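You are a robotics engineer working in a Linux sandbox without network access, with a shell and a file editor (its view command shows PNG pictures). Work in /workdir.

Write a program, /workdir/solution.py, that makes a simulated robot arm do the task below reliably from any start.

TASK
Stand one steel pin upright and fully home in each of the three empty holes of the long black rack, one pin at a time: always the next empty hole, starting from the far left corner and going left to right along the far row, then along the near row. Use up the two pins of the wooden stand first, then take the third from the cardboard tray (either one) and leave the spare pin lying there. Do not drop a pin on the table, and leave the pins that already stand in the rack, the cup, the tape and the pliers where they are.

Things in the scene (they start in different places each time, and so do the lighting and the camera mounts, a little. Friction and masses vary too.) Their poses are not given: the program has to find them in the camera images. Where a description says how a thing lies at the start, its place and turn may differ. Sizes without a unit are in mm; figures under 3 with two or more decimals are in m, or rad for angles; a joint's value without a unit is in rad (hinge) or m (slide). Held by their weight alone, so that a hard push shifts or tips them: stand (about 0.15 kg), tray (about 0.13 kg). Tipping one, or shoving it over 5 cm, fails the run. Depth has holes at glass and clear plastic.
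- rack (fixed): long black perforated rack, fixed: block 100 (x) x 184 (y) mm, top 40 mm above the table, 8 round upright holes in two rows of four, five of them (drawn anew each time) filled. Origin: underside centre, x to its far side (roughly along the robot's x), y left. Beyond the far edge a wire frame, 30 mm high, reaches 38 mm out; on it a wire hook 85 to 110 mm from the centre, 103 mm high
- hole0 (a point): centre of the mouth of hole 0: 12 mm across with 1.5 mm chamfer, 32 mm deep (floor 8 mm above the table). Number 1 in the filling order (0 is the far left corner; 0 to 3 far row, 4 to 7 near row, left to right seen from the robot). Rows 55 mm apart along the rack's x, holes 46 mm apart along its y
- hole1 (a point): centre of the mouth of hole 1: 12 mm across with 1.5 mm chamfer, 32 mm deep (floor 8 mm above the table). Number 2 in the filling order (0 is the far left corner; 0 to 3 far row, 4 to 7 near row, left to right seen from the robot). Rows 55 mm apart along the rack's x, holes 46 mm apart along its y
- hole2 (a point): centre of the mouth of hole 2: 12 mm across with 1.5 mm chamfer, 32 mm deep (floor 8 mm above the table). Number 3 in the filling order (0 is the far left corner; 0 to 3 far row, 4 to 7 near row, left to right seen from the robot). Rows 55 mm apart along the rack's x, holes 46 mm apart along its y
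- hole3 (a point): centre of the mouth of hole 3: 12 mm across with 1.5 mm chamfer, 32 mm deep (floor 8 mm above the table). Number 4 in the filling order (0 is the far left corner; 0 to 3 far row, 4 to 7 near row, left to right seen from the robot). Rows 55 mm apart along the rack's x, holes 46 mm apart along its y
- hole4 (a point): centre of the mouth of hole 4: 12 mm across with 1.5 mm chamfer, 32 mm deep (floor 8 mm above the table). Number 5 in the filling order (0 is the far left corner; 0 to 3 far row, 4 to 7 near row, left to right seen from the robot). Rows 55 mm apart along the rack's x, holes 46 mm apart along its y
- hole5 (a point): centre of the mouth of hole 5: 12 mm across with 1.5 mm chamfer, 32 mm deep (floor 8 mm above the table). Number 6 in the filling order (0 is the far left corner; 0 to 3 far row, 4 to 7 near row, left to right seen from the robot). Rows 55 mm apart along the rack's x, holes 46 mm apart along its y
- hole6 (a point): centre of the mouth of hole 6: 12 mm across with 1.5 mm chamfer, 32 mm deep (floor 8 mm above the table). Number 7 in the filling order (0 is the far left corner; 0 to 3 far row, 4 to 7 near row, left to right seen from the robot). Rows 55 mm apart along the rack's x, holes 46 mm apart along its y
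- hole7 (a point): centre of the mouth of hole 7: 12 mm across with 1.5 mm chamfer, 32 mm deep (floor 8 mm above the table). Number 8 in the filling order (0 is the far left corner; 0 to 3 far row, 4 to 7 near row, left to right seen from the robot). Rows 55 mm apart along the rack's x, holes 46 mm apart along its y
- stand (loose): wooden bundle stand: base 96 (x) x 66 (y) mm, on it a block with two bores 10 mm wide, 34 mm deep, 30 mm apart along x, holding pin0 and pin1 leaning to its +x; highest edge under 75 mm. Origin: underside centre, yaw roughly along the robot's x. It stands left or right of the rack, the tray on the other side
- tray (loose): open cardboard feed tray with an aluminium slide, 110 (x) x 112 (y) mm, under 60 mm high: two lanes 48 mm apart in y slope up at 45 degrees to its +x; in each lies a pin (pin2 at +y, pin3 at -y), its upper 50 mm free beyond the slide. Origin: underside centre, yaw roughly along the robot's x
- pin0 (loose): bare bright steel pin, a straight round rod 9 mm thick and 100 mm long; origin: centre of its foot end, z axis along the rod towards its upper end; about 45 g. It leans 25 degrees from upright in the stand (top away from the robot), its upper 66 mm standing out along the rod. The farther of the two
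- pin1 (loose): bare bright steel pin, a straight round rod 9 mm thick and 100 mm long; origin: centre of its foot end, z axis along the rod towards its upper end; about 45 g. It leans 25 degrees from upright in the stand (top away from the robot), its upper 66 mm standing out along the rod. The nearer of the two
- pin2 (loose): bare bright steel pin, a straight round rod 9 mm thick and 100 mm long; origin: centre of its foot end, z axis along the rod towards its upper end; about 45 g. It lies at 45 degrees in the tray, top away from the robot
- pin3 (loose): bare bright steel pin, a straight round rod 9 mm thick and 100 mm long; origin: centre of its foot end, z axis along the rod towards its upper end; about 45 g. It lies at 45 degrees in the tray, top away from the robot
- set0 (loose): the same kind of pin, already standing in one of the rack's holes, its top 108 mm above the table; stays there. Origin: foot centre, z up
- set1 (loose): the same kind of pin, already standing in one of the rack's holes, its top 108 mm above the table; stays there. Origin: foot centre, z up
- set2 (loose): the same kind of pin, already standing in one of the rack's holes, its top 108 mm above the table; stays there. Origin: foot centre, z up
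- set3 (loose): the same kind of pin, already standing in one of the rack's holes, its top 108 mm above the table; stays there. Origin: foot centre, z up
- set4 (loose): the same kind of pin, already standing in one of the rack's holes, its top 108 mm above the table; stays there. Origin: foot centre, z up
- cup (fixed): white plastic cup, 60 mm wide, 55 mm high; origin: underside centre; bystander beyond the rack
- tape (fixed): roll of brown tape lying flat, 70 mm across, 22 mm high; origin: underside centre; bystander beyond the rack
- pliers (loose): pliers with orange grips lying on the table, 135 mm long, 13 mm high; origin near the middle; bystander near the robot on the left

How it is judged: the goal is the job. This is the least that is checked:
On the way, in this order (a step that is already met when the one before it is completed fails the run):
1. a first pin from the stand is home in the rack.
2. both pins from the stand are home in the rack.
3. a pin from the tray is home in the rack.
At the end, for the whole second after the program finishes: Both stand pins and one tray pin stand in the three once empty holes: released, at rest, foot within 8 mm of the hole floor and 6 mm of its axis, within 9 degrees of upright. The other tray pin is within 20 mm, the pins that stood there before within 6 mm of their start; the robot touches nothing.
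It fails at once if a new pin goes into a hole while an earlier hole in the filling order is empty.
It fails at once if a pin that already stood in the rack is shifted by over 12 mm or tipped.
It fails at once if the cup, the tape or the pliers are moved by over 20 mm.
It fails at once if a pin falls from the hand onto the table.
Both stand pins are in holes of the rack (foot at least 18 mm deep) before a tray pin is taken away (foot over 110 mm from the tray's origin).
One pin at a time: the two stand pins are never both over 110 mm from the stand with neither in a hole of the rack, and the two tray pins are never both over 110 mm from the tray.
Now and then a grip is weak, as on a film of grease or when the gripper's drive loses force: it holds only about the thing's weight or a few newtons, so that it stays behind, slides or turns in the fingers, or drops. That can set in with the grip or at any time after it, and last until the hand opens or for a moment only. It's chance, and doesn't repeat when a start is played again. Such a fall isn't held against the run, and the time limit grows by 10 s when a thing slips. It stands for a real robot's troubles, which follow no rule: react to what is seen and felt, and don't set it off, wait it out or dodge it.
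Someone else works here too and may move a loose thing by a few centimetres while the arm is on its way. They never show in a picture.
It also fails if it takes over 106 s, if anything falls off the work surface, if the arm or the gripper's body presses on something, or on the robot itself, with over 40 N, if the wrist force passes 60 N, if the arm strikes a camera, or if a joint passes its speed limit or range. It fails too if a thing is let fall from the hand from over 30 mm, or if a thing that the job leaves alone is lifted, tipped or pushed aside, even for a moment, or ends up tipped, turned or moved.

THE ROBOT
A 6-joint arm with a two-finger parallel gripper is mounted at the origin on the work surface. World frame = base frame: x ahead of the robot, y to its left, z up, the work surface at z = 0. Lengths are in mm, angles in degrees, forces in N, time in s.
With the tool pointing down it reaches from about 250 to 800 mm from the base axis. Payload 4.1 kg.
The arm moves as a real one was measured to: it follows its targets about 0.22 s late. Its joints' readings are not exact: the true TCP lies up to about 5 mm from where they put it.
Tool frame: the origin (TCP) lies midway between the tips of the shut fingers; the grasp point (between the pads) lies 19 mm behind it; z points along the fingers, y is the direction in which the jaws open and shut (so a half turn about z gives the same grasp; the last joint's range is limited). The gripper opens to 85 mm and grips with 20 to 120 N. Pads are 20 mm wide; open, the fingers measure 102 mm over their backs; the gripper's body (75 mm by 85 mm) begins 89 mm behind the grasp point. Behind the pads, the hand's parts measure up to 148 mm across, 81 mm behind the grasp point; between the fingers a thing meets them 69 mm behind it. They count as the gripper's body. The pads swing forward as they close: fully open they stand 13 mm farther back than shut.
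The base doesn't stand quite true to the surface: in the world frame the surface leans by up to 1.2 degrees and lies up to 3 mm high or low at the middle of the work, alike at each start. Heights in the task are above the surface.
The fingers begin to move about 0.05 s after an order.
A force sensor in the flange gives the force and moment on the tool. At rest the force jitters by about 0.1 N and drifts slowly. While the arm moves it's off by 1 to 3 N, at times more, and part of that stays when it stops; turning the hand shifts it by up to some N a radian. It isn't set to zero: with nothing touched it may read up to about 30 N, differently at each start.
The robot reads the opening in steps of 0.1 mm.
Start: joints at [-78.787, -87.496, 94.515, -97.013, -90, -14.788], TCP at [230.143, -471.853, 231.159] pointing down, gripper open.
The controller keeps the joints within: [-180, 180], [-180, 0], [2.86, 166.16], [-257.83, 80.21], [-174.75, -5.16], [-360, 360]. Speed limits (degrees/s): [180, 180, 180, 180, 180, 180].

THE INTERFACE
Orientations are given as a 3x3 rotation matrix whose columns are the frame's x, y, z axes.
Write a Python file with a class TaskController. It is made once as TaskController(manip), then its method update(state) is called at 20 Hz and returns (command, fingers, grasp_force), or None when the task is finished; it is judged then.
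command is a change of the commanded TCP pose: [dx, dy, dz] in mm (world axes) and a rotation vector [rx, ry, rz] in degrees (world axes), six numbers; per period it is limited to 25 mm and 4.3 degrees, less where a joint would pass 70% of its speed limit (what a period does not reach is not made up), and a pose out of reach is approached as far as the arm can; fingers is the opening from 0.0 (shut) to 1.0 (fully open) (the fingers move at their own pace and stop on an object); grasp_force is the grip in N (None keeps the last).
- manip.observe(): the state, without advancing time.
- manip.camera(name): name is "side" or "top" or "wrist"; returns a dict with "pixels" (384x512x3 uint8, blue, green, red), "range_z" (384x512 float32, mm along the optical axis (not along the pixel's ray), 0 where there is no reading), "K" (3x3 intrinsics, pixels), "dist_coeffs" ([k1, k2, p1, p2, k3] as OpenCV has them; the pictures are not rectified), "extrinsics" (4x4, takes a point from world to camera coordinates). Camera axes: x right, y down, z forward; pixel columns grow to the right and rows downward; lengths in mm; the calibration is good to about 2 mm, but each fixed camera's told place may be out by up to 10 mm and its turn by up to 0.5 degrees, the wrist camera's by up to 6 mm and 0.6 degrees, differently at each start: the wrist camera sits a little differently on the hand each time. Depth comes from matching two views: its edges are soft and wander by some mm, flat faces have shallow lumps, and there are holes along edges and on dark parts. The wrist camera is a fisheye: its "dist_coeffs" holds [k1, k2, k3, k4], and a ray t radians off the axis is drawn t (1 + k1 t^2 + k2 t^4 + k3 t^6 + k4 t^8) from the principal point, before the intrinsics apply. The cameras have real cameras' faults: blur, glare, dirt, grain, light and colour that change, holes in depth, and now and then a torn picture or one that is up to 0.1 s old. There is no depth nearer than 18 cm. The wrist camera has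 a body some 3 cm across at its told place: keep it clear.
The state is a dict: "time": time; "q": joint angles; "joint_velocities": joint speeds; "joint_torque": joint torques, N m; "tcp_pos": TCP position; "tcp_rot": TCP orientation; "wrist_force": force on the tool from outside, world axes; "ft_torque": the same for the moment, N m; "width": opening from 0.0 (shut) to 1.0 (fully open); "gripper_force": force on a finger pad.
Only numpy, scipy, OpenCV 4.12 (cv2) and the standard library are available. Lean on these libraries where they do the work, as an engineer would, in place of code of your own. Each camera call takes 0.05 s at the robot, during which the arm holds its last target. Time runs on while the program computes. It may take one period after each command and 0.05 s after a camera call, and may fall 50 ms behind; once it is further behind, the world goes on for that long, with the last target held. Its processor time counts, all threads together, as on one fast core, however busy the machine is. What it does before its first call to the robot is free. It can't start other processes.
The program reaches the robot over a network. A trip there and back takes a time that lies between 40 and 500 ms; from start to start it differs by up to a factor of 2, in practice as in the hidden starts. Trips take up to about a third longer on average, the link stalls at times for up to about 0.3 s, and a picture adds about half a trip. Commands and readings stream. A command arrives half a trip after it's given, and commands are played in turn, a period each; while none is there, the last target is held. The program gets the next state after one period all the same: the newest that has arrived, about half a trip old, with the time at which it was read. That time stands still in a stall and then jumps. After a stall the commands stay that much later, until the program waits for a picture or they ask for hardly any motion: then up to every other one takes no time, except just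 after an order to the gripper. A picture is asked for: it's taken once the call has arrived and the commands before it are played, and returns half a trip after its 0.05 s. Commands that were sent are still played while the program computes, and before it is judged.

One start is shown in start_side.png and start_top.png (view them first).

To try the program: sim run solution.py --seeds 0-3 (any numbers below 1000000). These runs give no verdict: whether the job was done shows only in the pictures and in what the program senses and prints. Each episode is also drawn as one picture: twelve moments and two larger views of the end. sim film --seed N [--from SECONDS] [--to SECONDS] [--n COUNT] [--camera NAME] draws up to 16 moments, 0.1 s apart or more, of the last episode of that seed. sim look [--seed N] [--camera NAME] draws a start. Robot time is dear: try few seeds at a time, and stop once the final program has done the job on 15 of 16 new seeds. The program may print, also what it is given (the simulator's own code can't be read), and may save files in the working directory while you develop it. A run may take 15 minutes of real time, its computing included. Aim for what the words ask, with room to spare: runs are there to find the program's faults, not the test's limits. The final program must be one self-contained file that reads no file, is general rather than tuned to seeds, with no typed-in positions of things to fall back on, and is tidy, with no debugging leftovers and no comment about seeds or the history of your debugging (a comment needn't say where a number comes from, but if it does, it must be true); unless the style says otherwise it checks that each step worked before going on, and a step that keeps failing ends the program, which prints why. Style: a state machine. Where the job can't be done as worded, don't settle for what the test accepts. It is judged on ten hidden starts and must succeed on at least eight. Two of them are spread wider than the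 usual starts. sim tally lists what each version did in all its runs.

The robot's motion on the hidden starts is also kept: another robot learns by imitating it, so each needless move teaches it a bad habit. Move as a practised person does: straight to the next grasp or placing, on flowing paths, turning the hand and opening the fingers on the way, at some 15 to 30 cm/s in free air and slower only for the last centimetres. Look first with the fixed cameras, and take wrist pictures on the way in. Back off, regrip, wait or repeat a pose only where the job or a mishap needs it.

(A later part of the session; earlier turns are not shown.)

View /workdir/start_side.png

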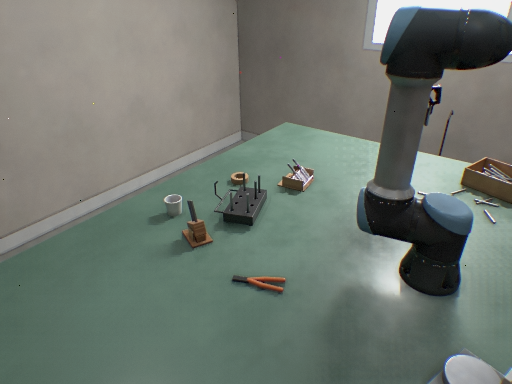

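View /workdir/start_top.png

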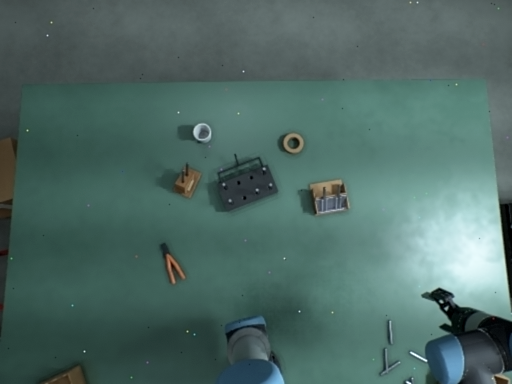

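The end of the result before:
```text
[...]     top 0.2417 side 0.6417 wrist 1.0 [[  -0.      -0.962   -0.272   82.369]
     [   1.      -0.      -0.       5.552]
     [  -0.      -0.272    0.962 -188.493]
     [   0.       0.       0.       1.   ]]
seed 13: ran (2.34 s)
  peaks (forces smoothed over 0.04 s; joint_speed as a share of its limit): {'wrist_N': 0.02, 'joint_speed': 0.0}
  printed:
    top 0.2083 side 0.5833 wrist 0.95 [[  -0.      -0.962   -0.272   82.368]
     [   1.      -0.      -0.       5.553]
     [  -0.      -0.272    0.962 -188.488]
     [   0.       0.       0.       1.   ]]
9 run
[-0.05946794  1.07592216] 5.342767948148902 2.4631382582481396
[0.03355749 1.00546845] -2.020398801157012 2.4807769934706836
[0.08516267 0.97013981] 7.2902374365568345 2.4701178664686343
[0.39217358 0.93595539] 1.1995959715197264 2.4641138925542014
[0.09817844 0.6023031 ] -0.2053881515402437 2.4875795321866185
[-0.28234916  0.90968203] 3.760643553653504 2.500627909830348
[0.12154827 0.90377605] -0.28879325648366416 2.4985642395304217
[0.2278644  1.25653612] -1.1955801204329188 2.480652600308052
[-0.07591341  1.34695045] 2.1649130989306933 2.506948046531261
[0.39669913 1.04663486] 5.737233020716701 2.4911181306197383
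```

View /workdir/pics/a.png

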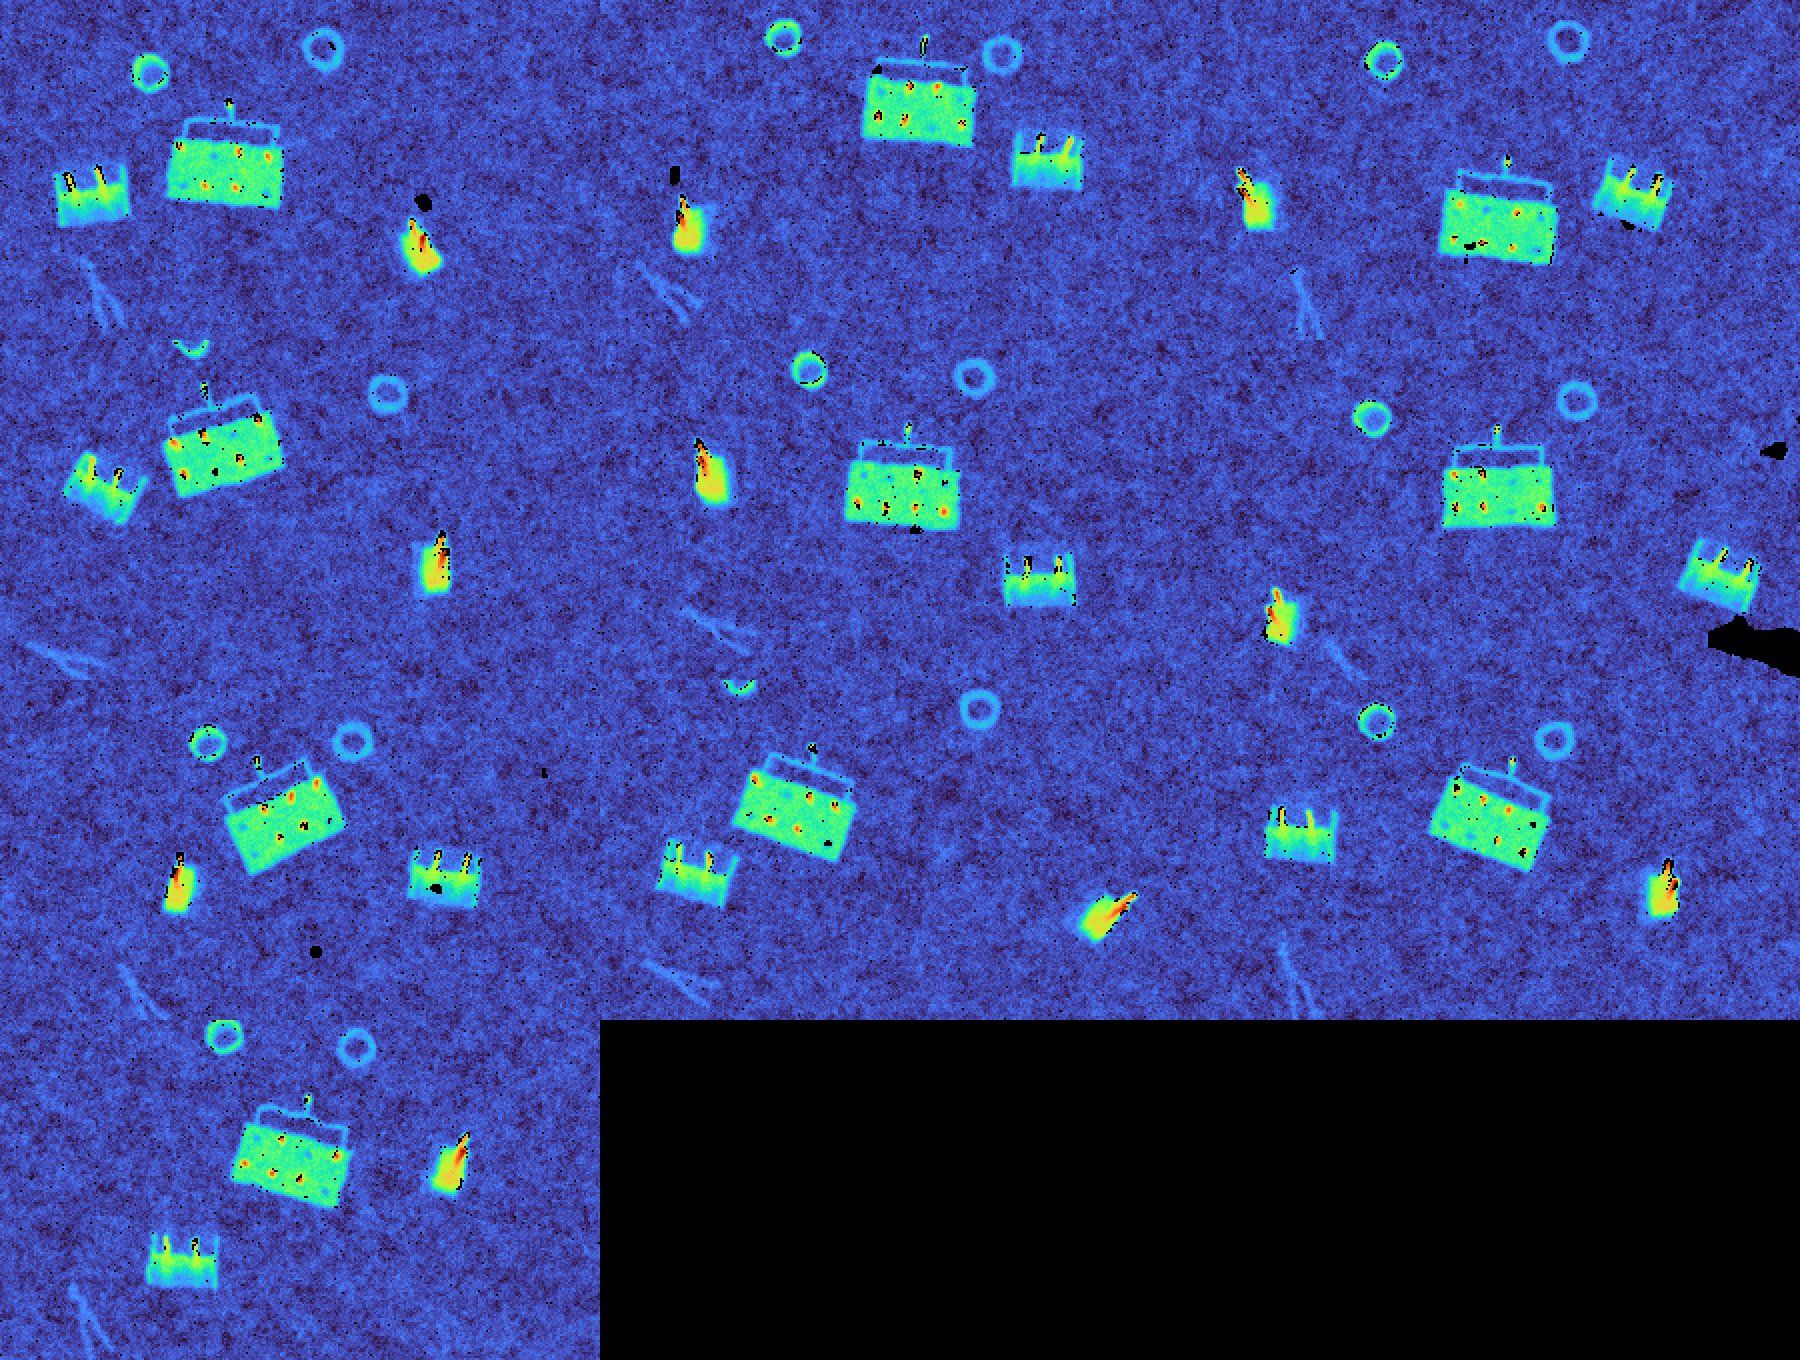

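```bash
cd /workdir; cat > dev/u.py <<'E'
import numpy as np,pickle,glob,cv2
np.set_printoptions(precision=2,suppress=True,linewidth=160)
def rays(c):
    v,u=np.mgrid[:384,:512];uv=np.stack([u,v],-1).reshape(-1,1,2).astype(float)
    r=(cv2.fisheye.undistortPoints if len(c['dist_coeffs'])==4 else cv2.undistortPoints)(uv,c['K'],c['dist_coeffs']).reshape(384,512,2)
    return np.dstack([r,np.ones((384,512))])
def cloud(c):
    P=rays(c)*c['range_z'][...,None];T=np.linalg.inv(c['extrinsics']);W=P@T[:3,:3].T+T[:3,3];W[c['range_z']==0]=np.nan;return W
def hcol(H,lo=-10,k=2):
    h=cv2.applyColorMap(np.clip((np.nan_to_num(H)-lo)*k,0,255).astype(np.uint8),cv2.COLORMAP_TURBO);h[np.isnan(H)]=0;return h
def sheet(ims,n,f='pics/a.png'):
    ims=list(ims)
    while len(ims)%n: ims.append(ims[0]*0)
    cv2.imwrite(f,np.vstack([np.hstack(ims[i:i+n]) for i in range(0,len(ims),n)]))
E
python3 -c "
from dev.u import *
d=pickle.load(open(sorted(glob.glob('data/s_*'))[0],'rb'));W=cloud(d['top'])
for u,v in [(1258,345),(1648,510),(1626,445),(1645,480),(985,385),(998,345),(1005,380)]: print(W[110+v//4,140+(u-920)//4])
"
```

```text
[567.61  84.38  46.32]
[ 430.56 -227.85   70.8 ]
[ 480.3  -207.58   89.39]
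[ 451.74 -218.91  109.07]
[536.07 305.41  57.31]
[565.9  289.6   80.49]
[537.82 285.12  70.96]
```

```bash
cd /workdir; cat > dev/p1.py <<'E'
import numpy as np, pickle
from scipy.spatial.transform import Rotation as Ro
def R(yaw,tilt,flip):
    r=Ro.from_euler('z',yaw,degrees=True)*Ro.from_euler('y',tilt,degrees=True)*Ro.from_euler('z',-179.99*flip,degrees=True)
    return r.as_matrix()@np.diag([1.,-1,-1])
class TaskController:
    def __init__(s,m):
        s.m=m;s.g=None;s.log=[];s.pics=[];s.f=1.
    def move(s,p,r,T):
        p=np.array(p,float);n=int(T*20);dp=p-s.p;dr=Ro.from_matrix(r@s.r.T).as_rotvec(degrees=True)
        t=np.linspace(0,1,n+1);u=np.diff(3*t*t-2*t**3)
        for k in u: yield np.r_[dp*k,dr*k]
        s.p,s.r=p,r
    def pic(s,name,w=10):
        for i in range(w): yield np.zeros(6)
        c=s.m.camera('wrist');c['state']=s.m.observe();c['name']=name;c['cmd']=(s.p,s.r);s.pics.append(c)
    def run(s):
        yield from s.pic('start',0)
        yield from s.move([470,-210,150],R(25,0,0),2);yield from s.pic('st far')
        s.f=.45
        yield from s.move([568,84,150],R(-5,0,0),1.6);yield from s.pic('rack far')
        yield from s.move([575,290,130],R(7,0,0),1.3);yield from s.pic('tray far')
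        yield from s.move([575,290,130],R(7,0,.5),1.7)
        yield from s.move([585,290,115],R(7,20,1),1.7);yield from s.pic('tray near')
        yield from s.move([568,84,150],R(-5,-20,1),1.4);yield from s.pic('rack near',0);yield from s.pic('rack near',4)
        yield from s.move([568,84,150],R(-5,0,1),.7);yield from s.pic('rack near')
        yield from s.move([470,-210,140],R(25,0,1),1.7);yield from s.pic('st near')
        yield from s.move([490,-200,140],R(25,25,1),.8);yield from s.pic('st near')
        s.f=0.1;yield from s.pic('shut',14)
    def update(s,st):
        if s.g is None: s.p,s.r=st['tcp_pos'],st['tcp_rot'];s.g=s.run()
        c=next(s.g,None);s.log.append((st,c))
        if c is None:
            pickle.dump((s.pics,s.log),open('/workdir/data/e1.pkl','wb'));return None
        return c,s.f,40
E
sim run dev/p1.py --seeds 0; python3 -c "
from dev.u import *
P,L=pickle.load(open('data/e1.pkl','rb'))
o=[]
for c in P[1:]:
    T=np.eye(4);T[:3,:3]=c['state']['tcp_rot'];T[:3,3]=c['state']['tcp_pos']
    print(c['name'],c['state']['tcp_pos']-c['cmd'][0],(np.linalg.inv(T)@np.linalg.inv(c['extrinsics']))[:3,3])
    for im in (c['pixels'],hcol(cloud(c)[...,2])): o.append(cv2.resize(im[100:300,135:375],None,fx=2,fy=2,interpolation=cv2.INTER_CUBIC))
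sheet(o,4)"
```

View /workdir/pics/a.png

```text
seed 0: ran (22.73 s)
  peaks (forces smoothed over 0.04 s; joint_speed as a share of its limit): {'wrist_N': 0.7, 'joint_speed': 0.42}
seed 0 drawn, picture: /workdir/pics/film_11_0.png
1 run
st far [-0.03 -0.04  0.02] [  82.25    5.65 -188.52]
rack far [-0.01 -0.06  0.  ] [  82.33    5.69 -188.48]
tray far [ 0.   -0.07  0.01] [  82.34    5.72 -188.5 ]
tray near [ 0.   -0.01 -0.  ] [  82.42    5.48 -188.48]
rack near [ 0.68  5.3  -1.  ] [  76.27   14.43 -189.36]
rack near [ 0.01  0.02 -0.  ] [  82.32    5.62 -188.5 ]
rack near [ 0.03 -0.01 -0.  ] [  82.52    5.55 -188.39]
st near [0.01 0.04 0.  ] [  82.22    5.72 -188.49]
st near [ 0.01 -0.01 -0.01] [  82.54    5.54 -188.39]
shut [ 0.   -0.    0.01] [  82.37    5.55 -188.49]
```

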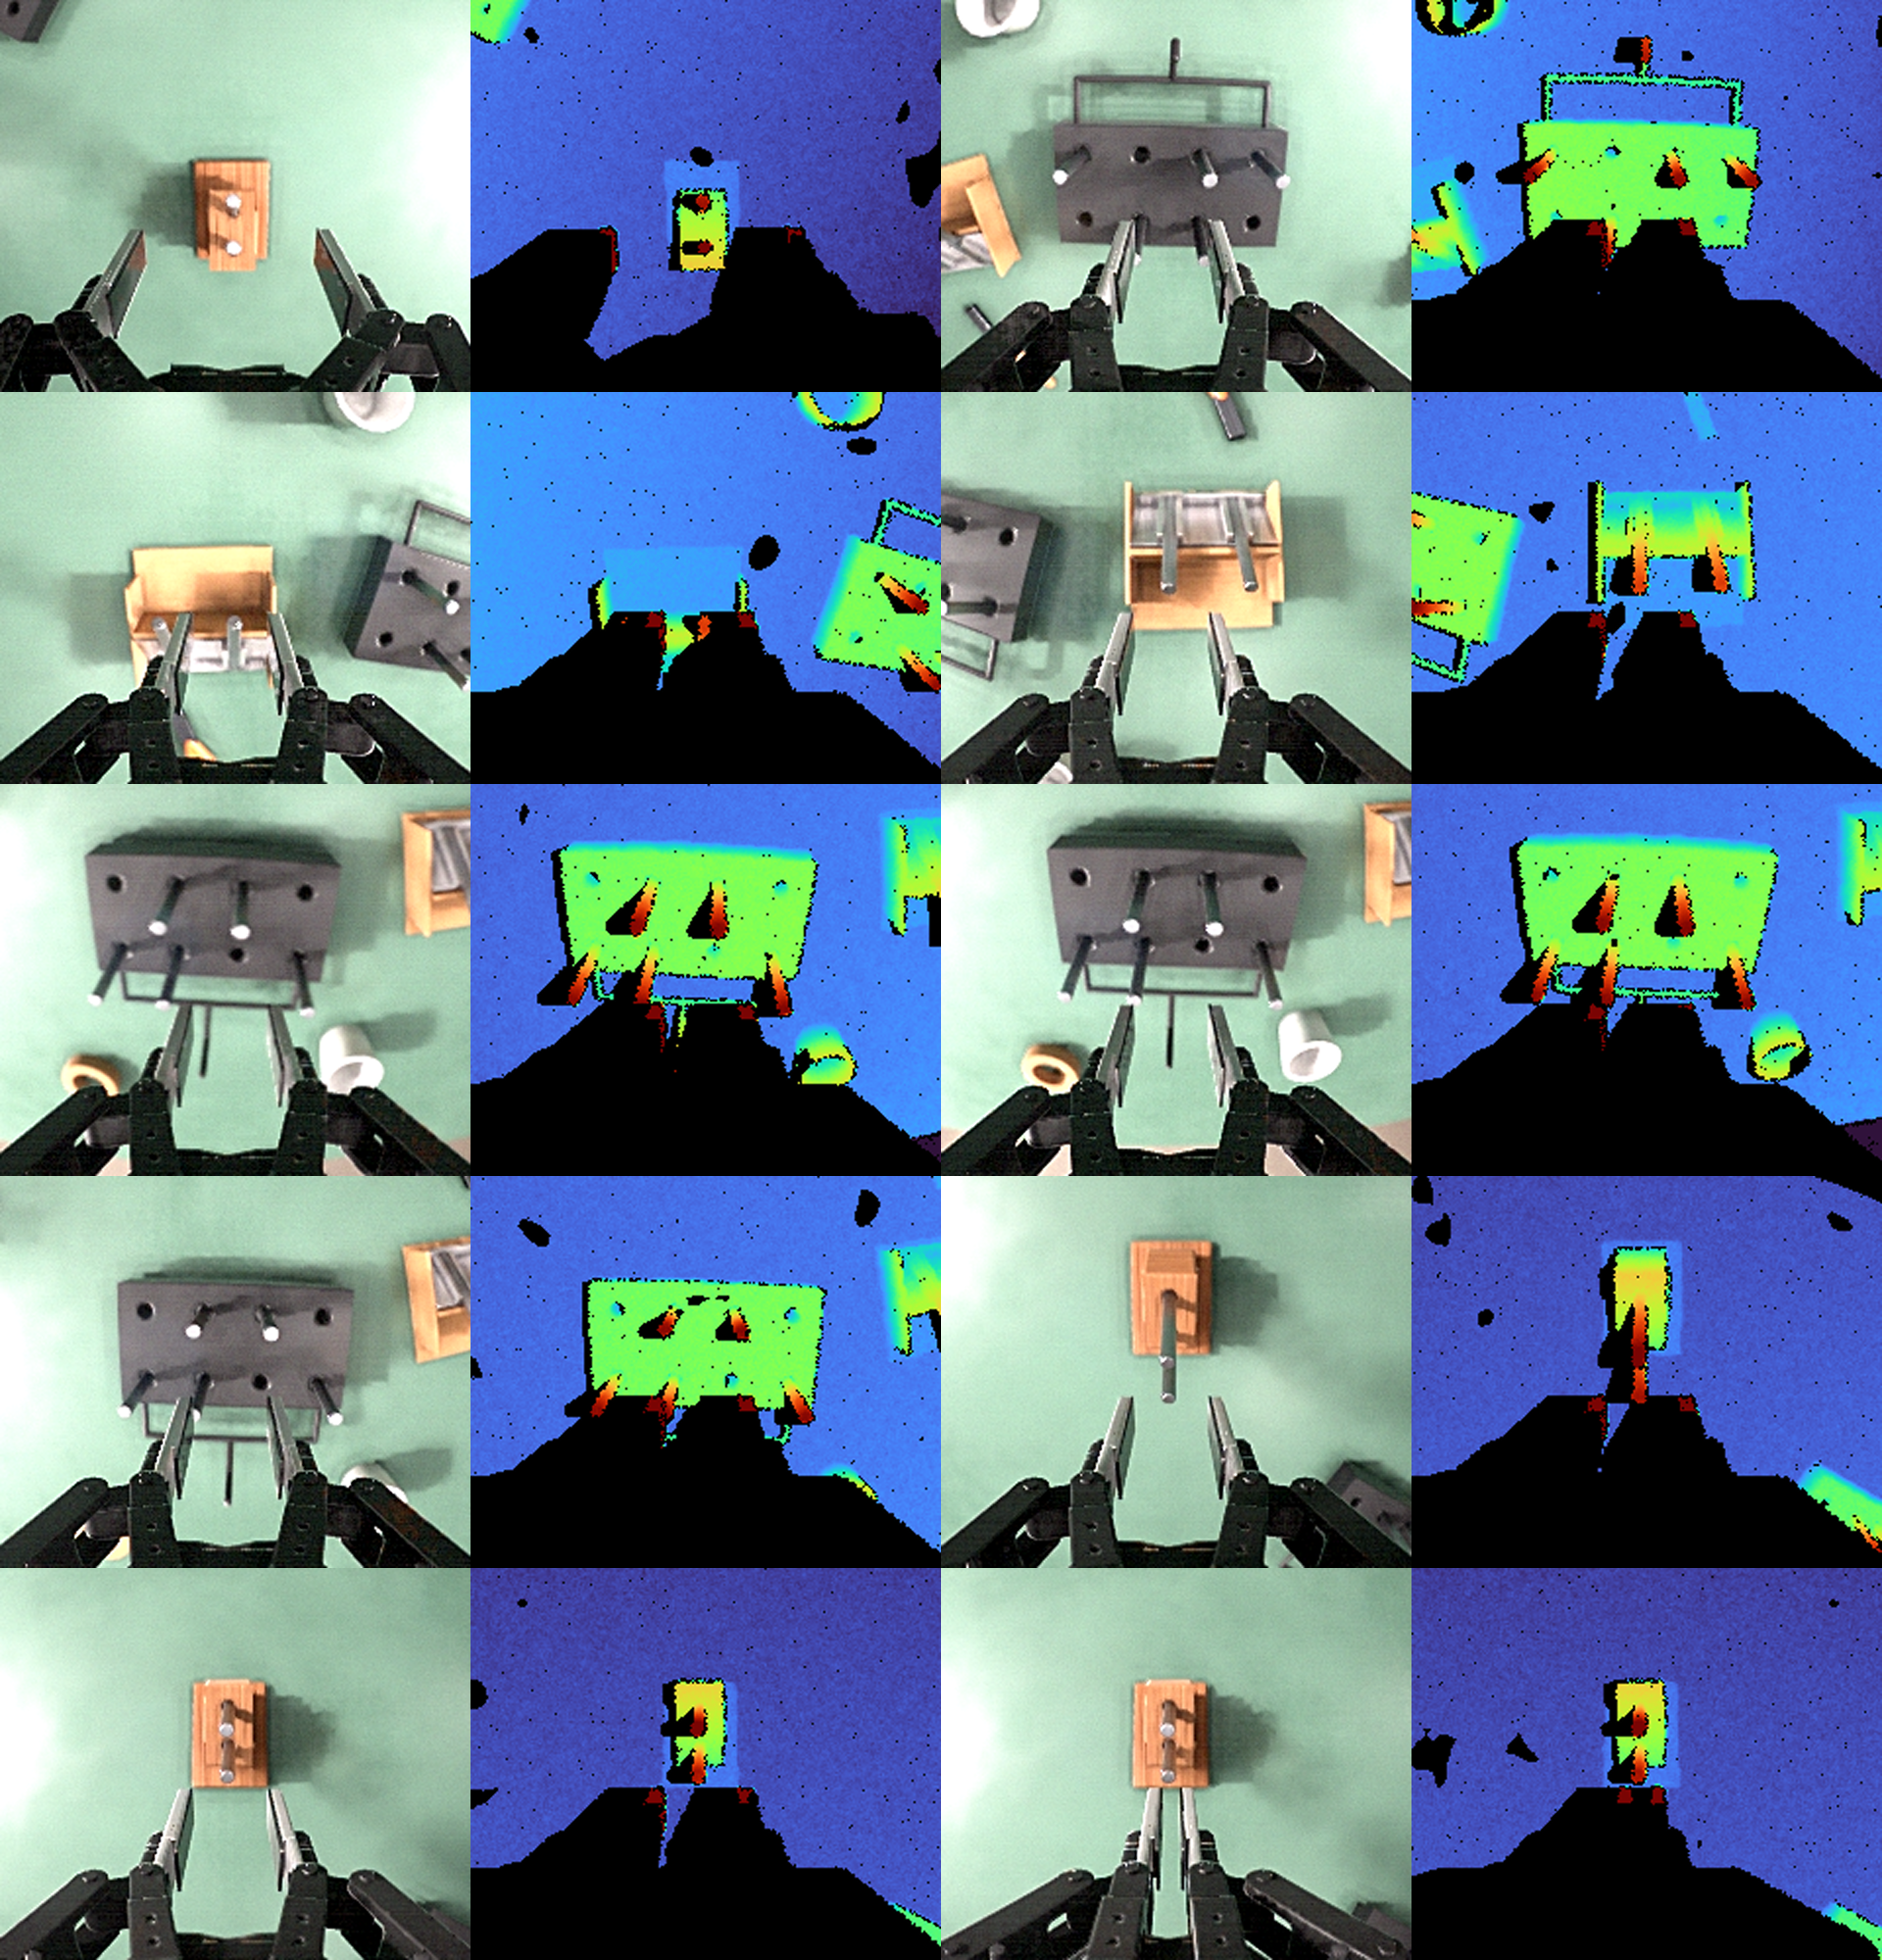

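```bash
cd /workdir; cat >> dev/u.py <<'E'
def scat(sets,x0,y0,w,h,k):
    im=np.full((int(h*k),int(w*k),3),255,np.uint8)
    for g in range(-1000,1000,10):
        c=(120,)*3 if g==0 else (190,)*3 if g%50==0 else (230,)*3
        cv2.line(im,(int((g-x0)*k),0),(int((g-x0)*k),9999),c);cv2.line(im,(0,int((y0+h-g)*k)),(9999,int((y0+h-g)*k)),c)
    for p,col in zip(sets,[(0,0,220),(0,150,0),(220,0,0),(0,0,0),(200,0,200),(0,180,180)]*9):
        for a,b in p: cv2.circle(im,(int((a-x0)*k),int((y0+h-b)*k)),1,col,-1)
    return im
def rz(a):
    a=np.radians(a);return np.array([[np.cos(a),-np.sin(a),0],[np.sin(a),np.cos(a),0],[0,0,1]])
E
cat > dev/a2.py <<'E'
from u import *
from scipy.spatial.transform import Rotation as Ro
P,L=pickle.load(open('data/e1.pkl','rb'))
def loc(i,c,yaw):
    W=cloud(P[i]).reshape(-1,3);W=W[np.hypot(*(W[:,:2]-c).T)<200]-np.r_[c,0];p=W[abs(W[:,2])<15]
    for th in (6,3,2,2):
        A=np.c_[p[:,:2],np.ones(len(p))];k=np.linalg.lstsq(A,p[:,2],rcond=None)[0];e=p[:,2]-A@k;p=p[abs(e)<th]
    print(P[i]['name'],np.degrees(k[:2]),k[2],e.std())
    r=Ro.from_rotvec([k[1],-k[0],0]).as_matrix()
    return (W-[0,0,k[2]])@r@rz(yaw)
o=[]
for ids,c,y,hw in (((1,8,9),(440,-222),25,45),((3,4),(540,308),7,70),((2,6,7),(568,84),-5,100)):
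    S=[loc(i,np.array(c),y) for i in ids];S=[s[(abs(s[:,1])<hw)&(abs(s[:,0])<120)&(s[:,2]<125)] for s in S]
    o+=[scat([s[:,[0,2]] for s in S],-100,-10,220,150,4),scat([s[s[:,2]>(45 if hw==100 else 15)][:,[1,0]] for s in S],-110,-75,220,150,4)]
sheet(o,2)
o=[]
S=[]
for c in P[1:]:
    T=np.linalg.inv(P[0]['extrinsics']);s=P[0]['state']
    W=(((rays(c)*c['range_z'][...,None])@T[:3,:3].T+T[:3,3]-s['tcp_pos'])@s['tcp_rot']).reshape(-1,3)
    W=W[(abs(W[:,0])<25)&(abs(W[:,1])<70)&(abs(W[:,2]+12)<20)];S.append(W)
    print(c['state']['width']*85,[(len(w),np.median(w,0),np.percentile(w[:,2],90).round(1)) for w in (W[W[:,1]>0],W[W[:,1]<0])])
sheet([scat([s[:,[1,2]] for s in S],-60,-30,120,50,12),scat([s[:,[0,2]] for s in S],-60,-30,120,50,12)],1,'pics/b.png')
p=L[0][0]['tcp_pos'].copy()
for i,(s,c) in enumerate(L[:100]):
    p+=c[:3]
    if i%3==0:print(s['time'],p,s['tcp_pos']-p,s['wrist_force'],s['ft_torque'],round(s['width'],3))
E
python3 dev/a2.py
```

View /workdir/pics/a.png

View /workdir/pics/b.png

```text
st far [-0.07  1.29] 1.9513488890286441 0.8972016217705199
st near [0.53 0.49] 1.69197980192722 0.8850122437208657
st near [0.61 0.34] 0.27610055061457 0.9135475524613382
tray far [0.14 1.41] 11.474247562210557 0.8297372506804426
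tray near [0.39 0.41] 10.118762868413574 0.8573616000817557
rack far [0.18 1.51] 7.479800481518286 0.8874946818284571
rack near [0.33 0.75] 8.213813095596953 0.8637568257249714
rack near [0.3  0.51] 7.413521082712154 0.8864684719882394
84.94426229508197 [(21, array([  6.26,  47.  , -20.77]), np.float64(-13.5)), (51, array([ -2.68, -40.5 , -21.11]), np.float64(-14.5))]
38.30076112412178 [(49, array([  6.61,  24.66, -13.45]), np.float64(-6.4)), (63, array([  6.26, -19.11, -13.88]), np.float64(-5.4))]
38.30076112412178 [(51, array([  6.6 ,  24.79, -14.03]), np.float64(-6.2)), (71, array([  6.03, -18.89, -13.29]), np.float64(-4.6))]
38.30076112412178 [(48, array([  6.42,  24.77, -13.99]), np.float64(-5.9)), (66, array([  6.39, -18.49, -13.41]), np.float64(-6.0))]
38.30076112412178 [(47, array([  6.45,  24.86, -13.55]), np.float64(-6.5)), (71, array([  6.32, -18.36, -14.71]), np.float64(-5.0))]
38.30076112412178 [(8, array([ 6.69, 25.57, -7.39]), np.float64(-3.6)), (63, array([  6.57, -19.13, -15.38]), np.float64(-6.9))]
38.30076112412178 [(47, array([  6.43,  24.86, -14.64]), np.float64(-6.8)), (69, array([  6.25, -18.79, -13.66]), np.float64(-4.4))]
38.30076112412178 [(45, array([  6.71,  24.21, -14.64]), np.float64(-7.7)), (67, array([  6.43, -18.64, -13.59]), np.float64(-6.0))]
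38.30076112412178 [(35, array([  6.33,  23.56, -11.99]), np.float64(-4.5)), (63, array([  6.52, -19.23, -14.8 ]), np.float64(-4.4))]
8.469145199063231 [(43, array([  6.91,  10.08, -14.25]), np.float64(-6.3)), (48, array([  6.28,  -5.94, -13.22]), np.float64(-6.8))]
0.0 [ 230.58 -471.37  231.01] [-0.44 -0.48  0.15] [  7.3   14.13 -23.68] [ 0.44 -0.03  0.12] 0.999
0.4 [ 236.86 -464.52  228.88] [-6.71 -7.33  2.27] [  7.4   14.3  -23.58] [ 0.43 -0.02  0.12] 0.999
0.5583 [ 249.61 -450.6   224.57] [-19.39 -21.19   6.58] [  6.8   14.11 -23.69] [ 0.41 -0.02  0.12] 0.999
0.675 [ 267.62 -430.94  218.47] [-36.4  -39.76  12.31] [  6.17  14.08 -23.23] [0.4  0.02 0.12] 0.999
0.85 [ 289.68 -406.86  211.01] [-51.65 -56.5   17.46] [  6.7   12.6  -23.28] [0.37 0.02 0.12] 0.999
1.0 [ 314.57 -379.68  202.59] [-64.76 -71.02  21.96] [  6.46  14.06 -24.52] [0.36 0.05 0.1 ] 0.999
1.1333 [ 341.08 -350.74  193.62] [-76.58 -84.23  26.04] [  6.48  14.76 -23.93] [0.36 0.04 0.1 ] 0.999
1.3083 [ 368.   -321.35  184.51] [-78.9  -87.21  26.92] [  2.61  14.59 -24.36] [0.33 0.04 0.11] 0.999
1.4333 [ 394.11 -292.85  175.68] [-85.49 -94.59  29.19] [  5.16  12.36 -24.21] [0.32 0.02 0.07] 0.999
1.6083 [ 418.19 -266.56  167.53] [-81.04 -89.99  27.71] [  3.78  15.65 -22.35] [0.26 0.02 0.05] 0.999
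1.7583 [ 439.04 -243.8   160.48] [-75.76 -84.39  25.94] [  2.71  13.85 -24.98] [0.25 0.02 0.05] 0.999
1.9 [ 455.43 -225.91  154.93] [-67.76 -75.63  23.18] [  3.48  12.29 -23.66] [ 0.22 -0.02  0.01] 0.999
2.0583 [ 466.15 -214.2   151.3 ] [-53.06 -59.38  18.22] [  2.58  12.21 -23.45] [ 0.2  -0.04  0.01] 0.999
2.1833 [ 470. -210.  150.] [-39.11 -43.9   13.46] [  0.5   12.04 -24.35] [ 0.18 -0.07 -0.01] 0.999
2.3417 [ 470. -210.  150.] [-20.66 -23.34   7.14] [  2.46  12.19 -23.86] [ 0.19 -0.12 -0.  ] 0.999
2.5 [ 470. -210.  150.] [-8.06 -9.16  2.79] [  1.24  10.68 -24.14] [ 0.18 -0.14 -0.02] 0.999
2.65 [ 470. -210.  150.] [-2.4  -2.7   0.82] [  2.11  10.5  -23.79] [ 0.16 -0.12 -0.03] 0.999
3.175 [ 471.1 -206.7  150. ] [-1.12 -3.33  0.01] [  1.39  10.17 -24.02] [ 0.13 -0.1  -0.03] 0.999
3.3167 [ 476.43 -190.71  150.  ] [ -6.43 -19.3    0.01] [  1.49  10.04 -23.88] [ 0.12 -0.1  -0.04] 0.999
3.45 [ 485.31 -164.06  150.  ] [-15.26 -45.77   0.  ] [  1.44  10.12 -23.96] [ 0.12 -0.1  -0.02] 0.873
3.6167 [ 496.78 -129.66  150.  ] [-25.36 -76.16  -0.02] [  0.85   9.36 -24.79] [ 0.03 -0.07 -0.03] 0.58
3.775 [509.86 -90.42 150.  ] [ -33.49 -100.99   -0.02] [  1.52   8.99 -23.13] [ 0.03 -0.05 -0.02] 0.451
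3.925 [523.59 -49.24 150.  ] [ -38.95 -118.23   -0.01] [  0.77  10.5  -24.45] [ 0.08 -0.04 -0.02] 0.451
4.0583 [536.99  -9.02 150.  ] [ -42.68 -130.35    0.01] [  1.82   9.72 -22.05] [ 0.1  -0.05 -0.01] 0.451
4.2 [549.1   27.31 150.  ] [ -42.93 -131.98    0.02] [  2.92   9.43 -22.42] [ 0.13 -0.05 -0.02] 0.451
4.375 [558.96  56.87 150.  ] [ -37.12 -115.19    0.07] [  0.4   13.1  -23.66] [ 0.18 -0.04 -0.02] 0.451
4.5167 [565.58  76.73 150.  ] [-31.25 -97.61   0.11] [  2.42  12.06 -24.83] [ 0.2  -0.05 -0.  ] 0.451
4.675 [568.  84. 150.] [-20.99 -66.29   0.13] [  2.34  10.52 -24.02] [ 0.24 -0.06  0.01] 0.451
4.825 [568.  84. 150.] [-11.19 -35.9    0.11] [  2.85  12.65 -24.88] [ 0.28 -0.05  0.01] 0.451
4.95 [568.  84. 150.] [ -5.31 -17.33   0.06] [  3.21  13.14 -23.77] [ 0.3  -0.05  0.02] 0.451
5.1167 [568.  84. 150.] [-1.4  -4.58  0.01] [  1.89  12.77 -24.04] [ 0.27 -0.02  0.01] 0.451
5.6417 [568.12  87.47 149.66] [-0.13 -3.5   0.34] [  2.57  12.4  -23.86] [ 0.21 -0.01  0.01] 0.451
5.7833 [568.68 103.92 148.07] [ -0.68 -19.94   1.94] [  2.57  12.21 -23.8 ] [ 0.21 -0.01  0.03] 0.451
5.9333 [569.58 130.51 145.48] [ -1.56 -46.25   4.5 ] [  2.92  12.44 -23.71] [ 0.19 -0.01  0.01] 0.451
```

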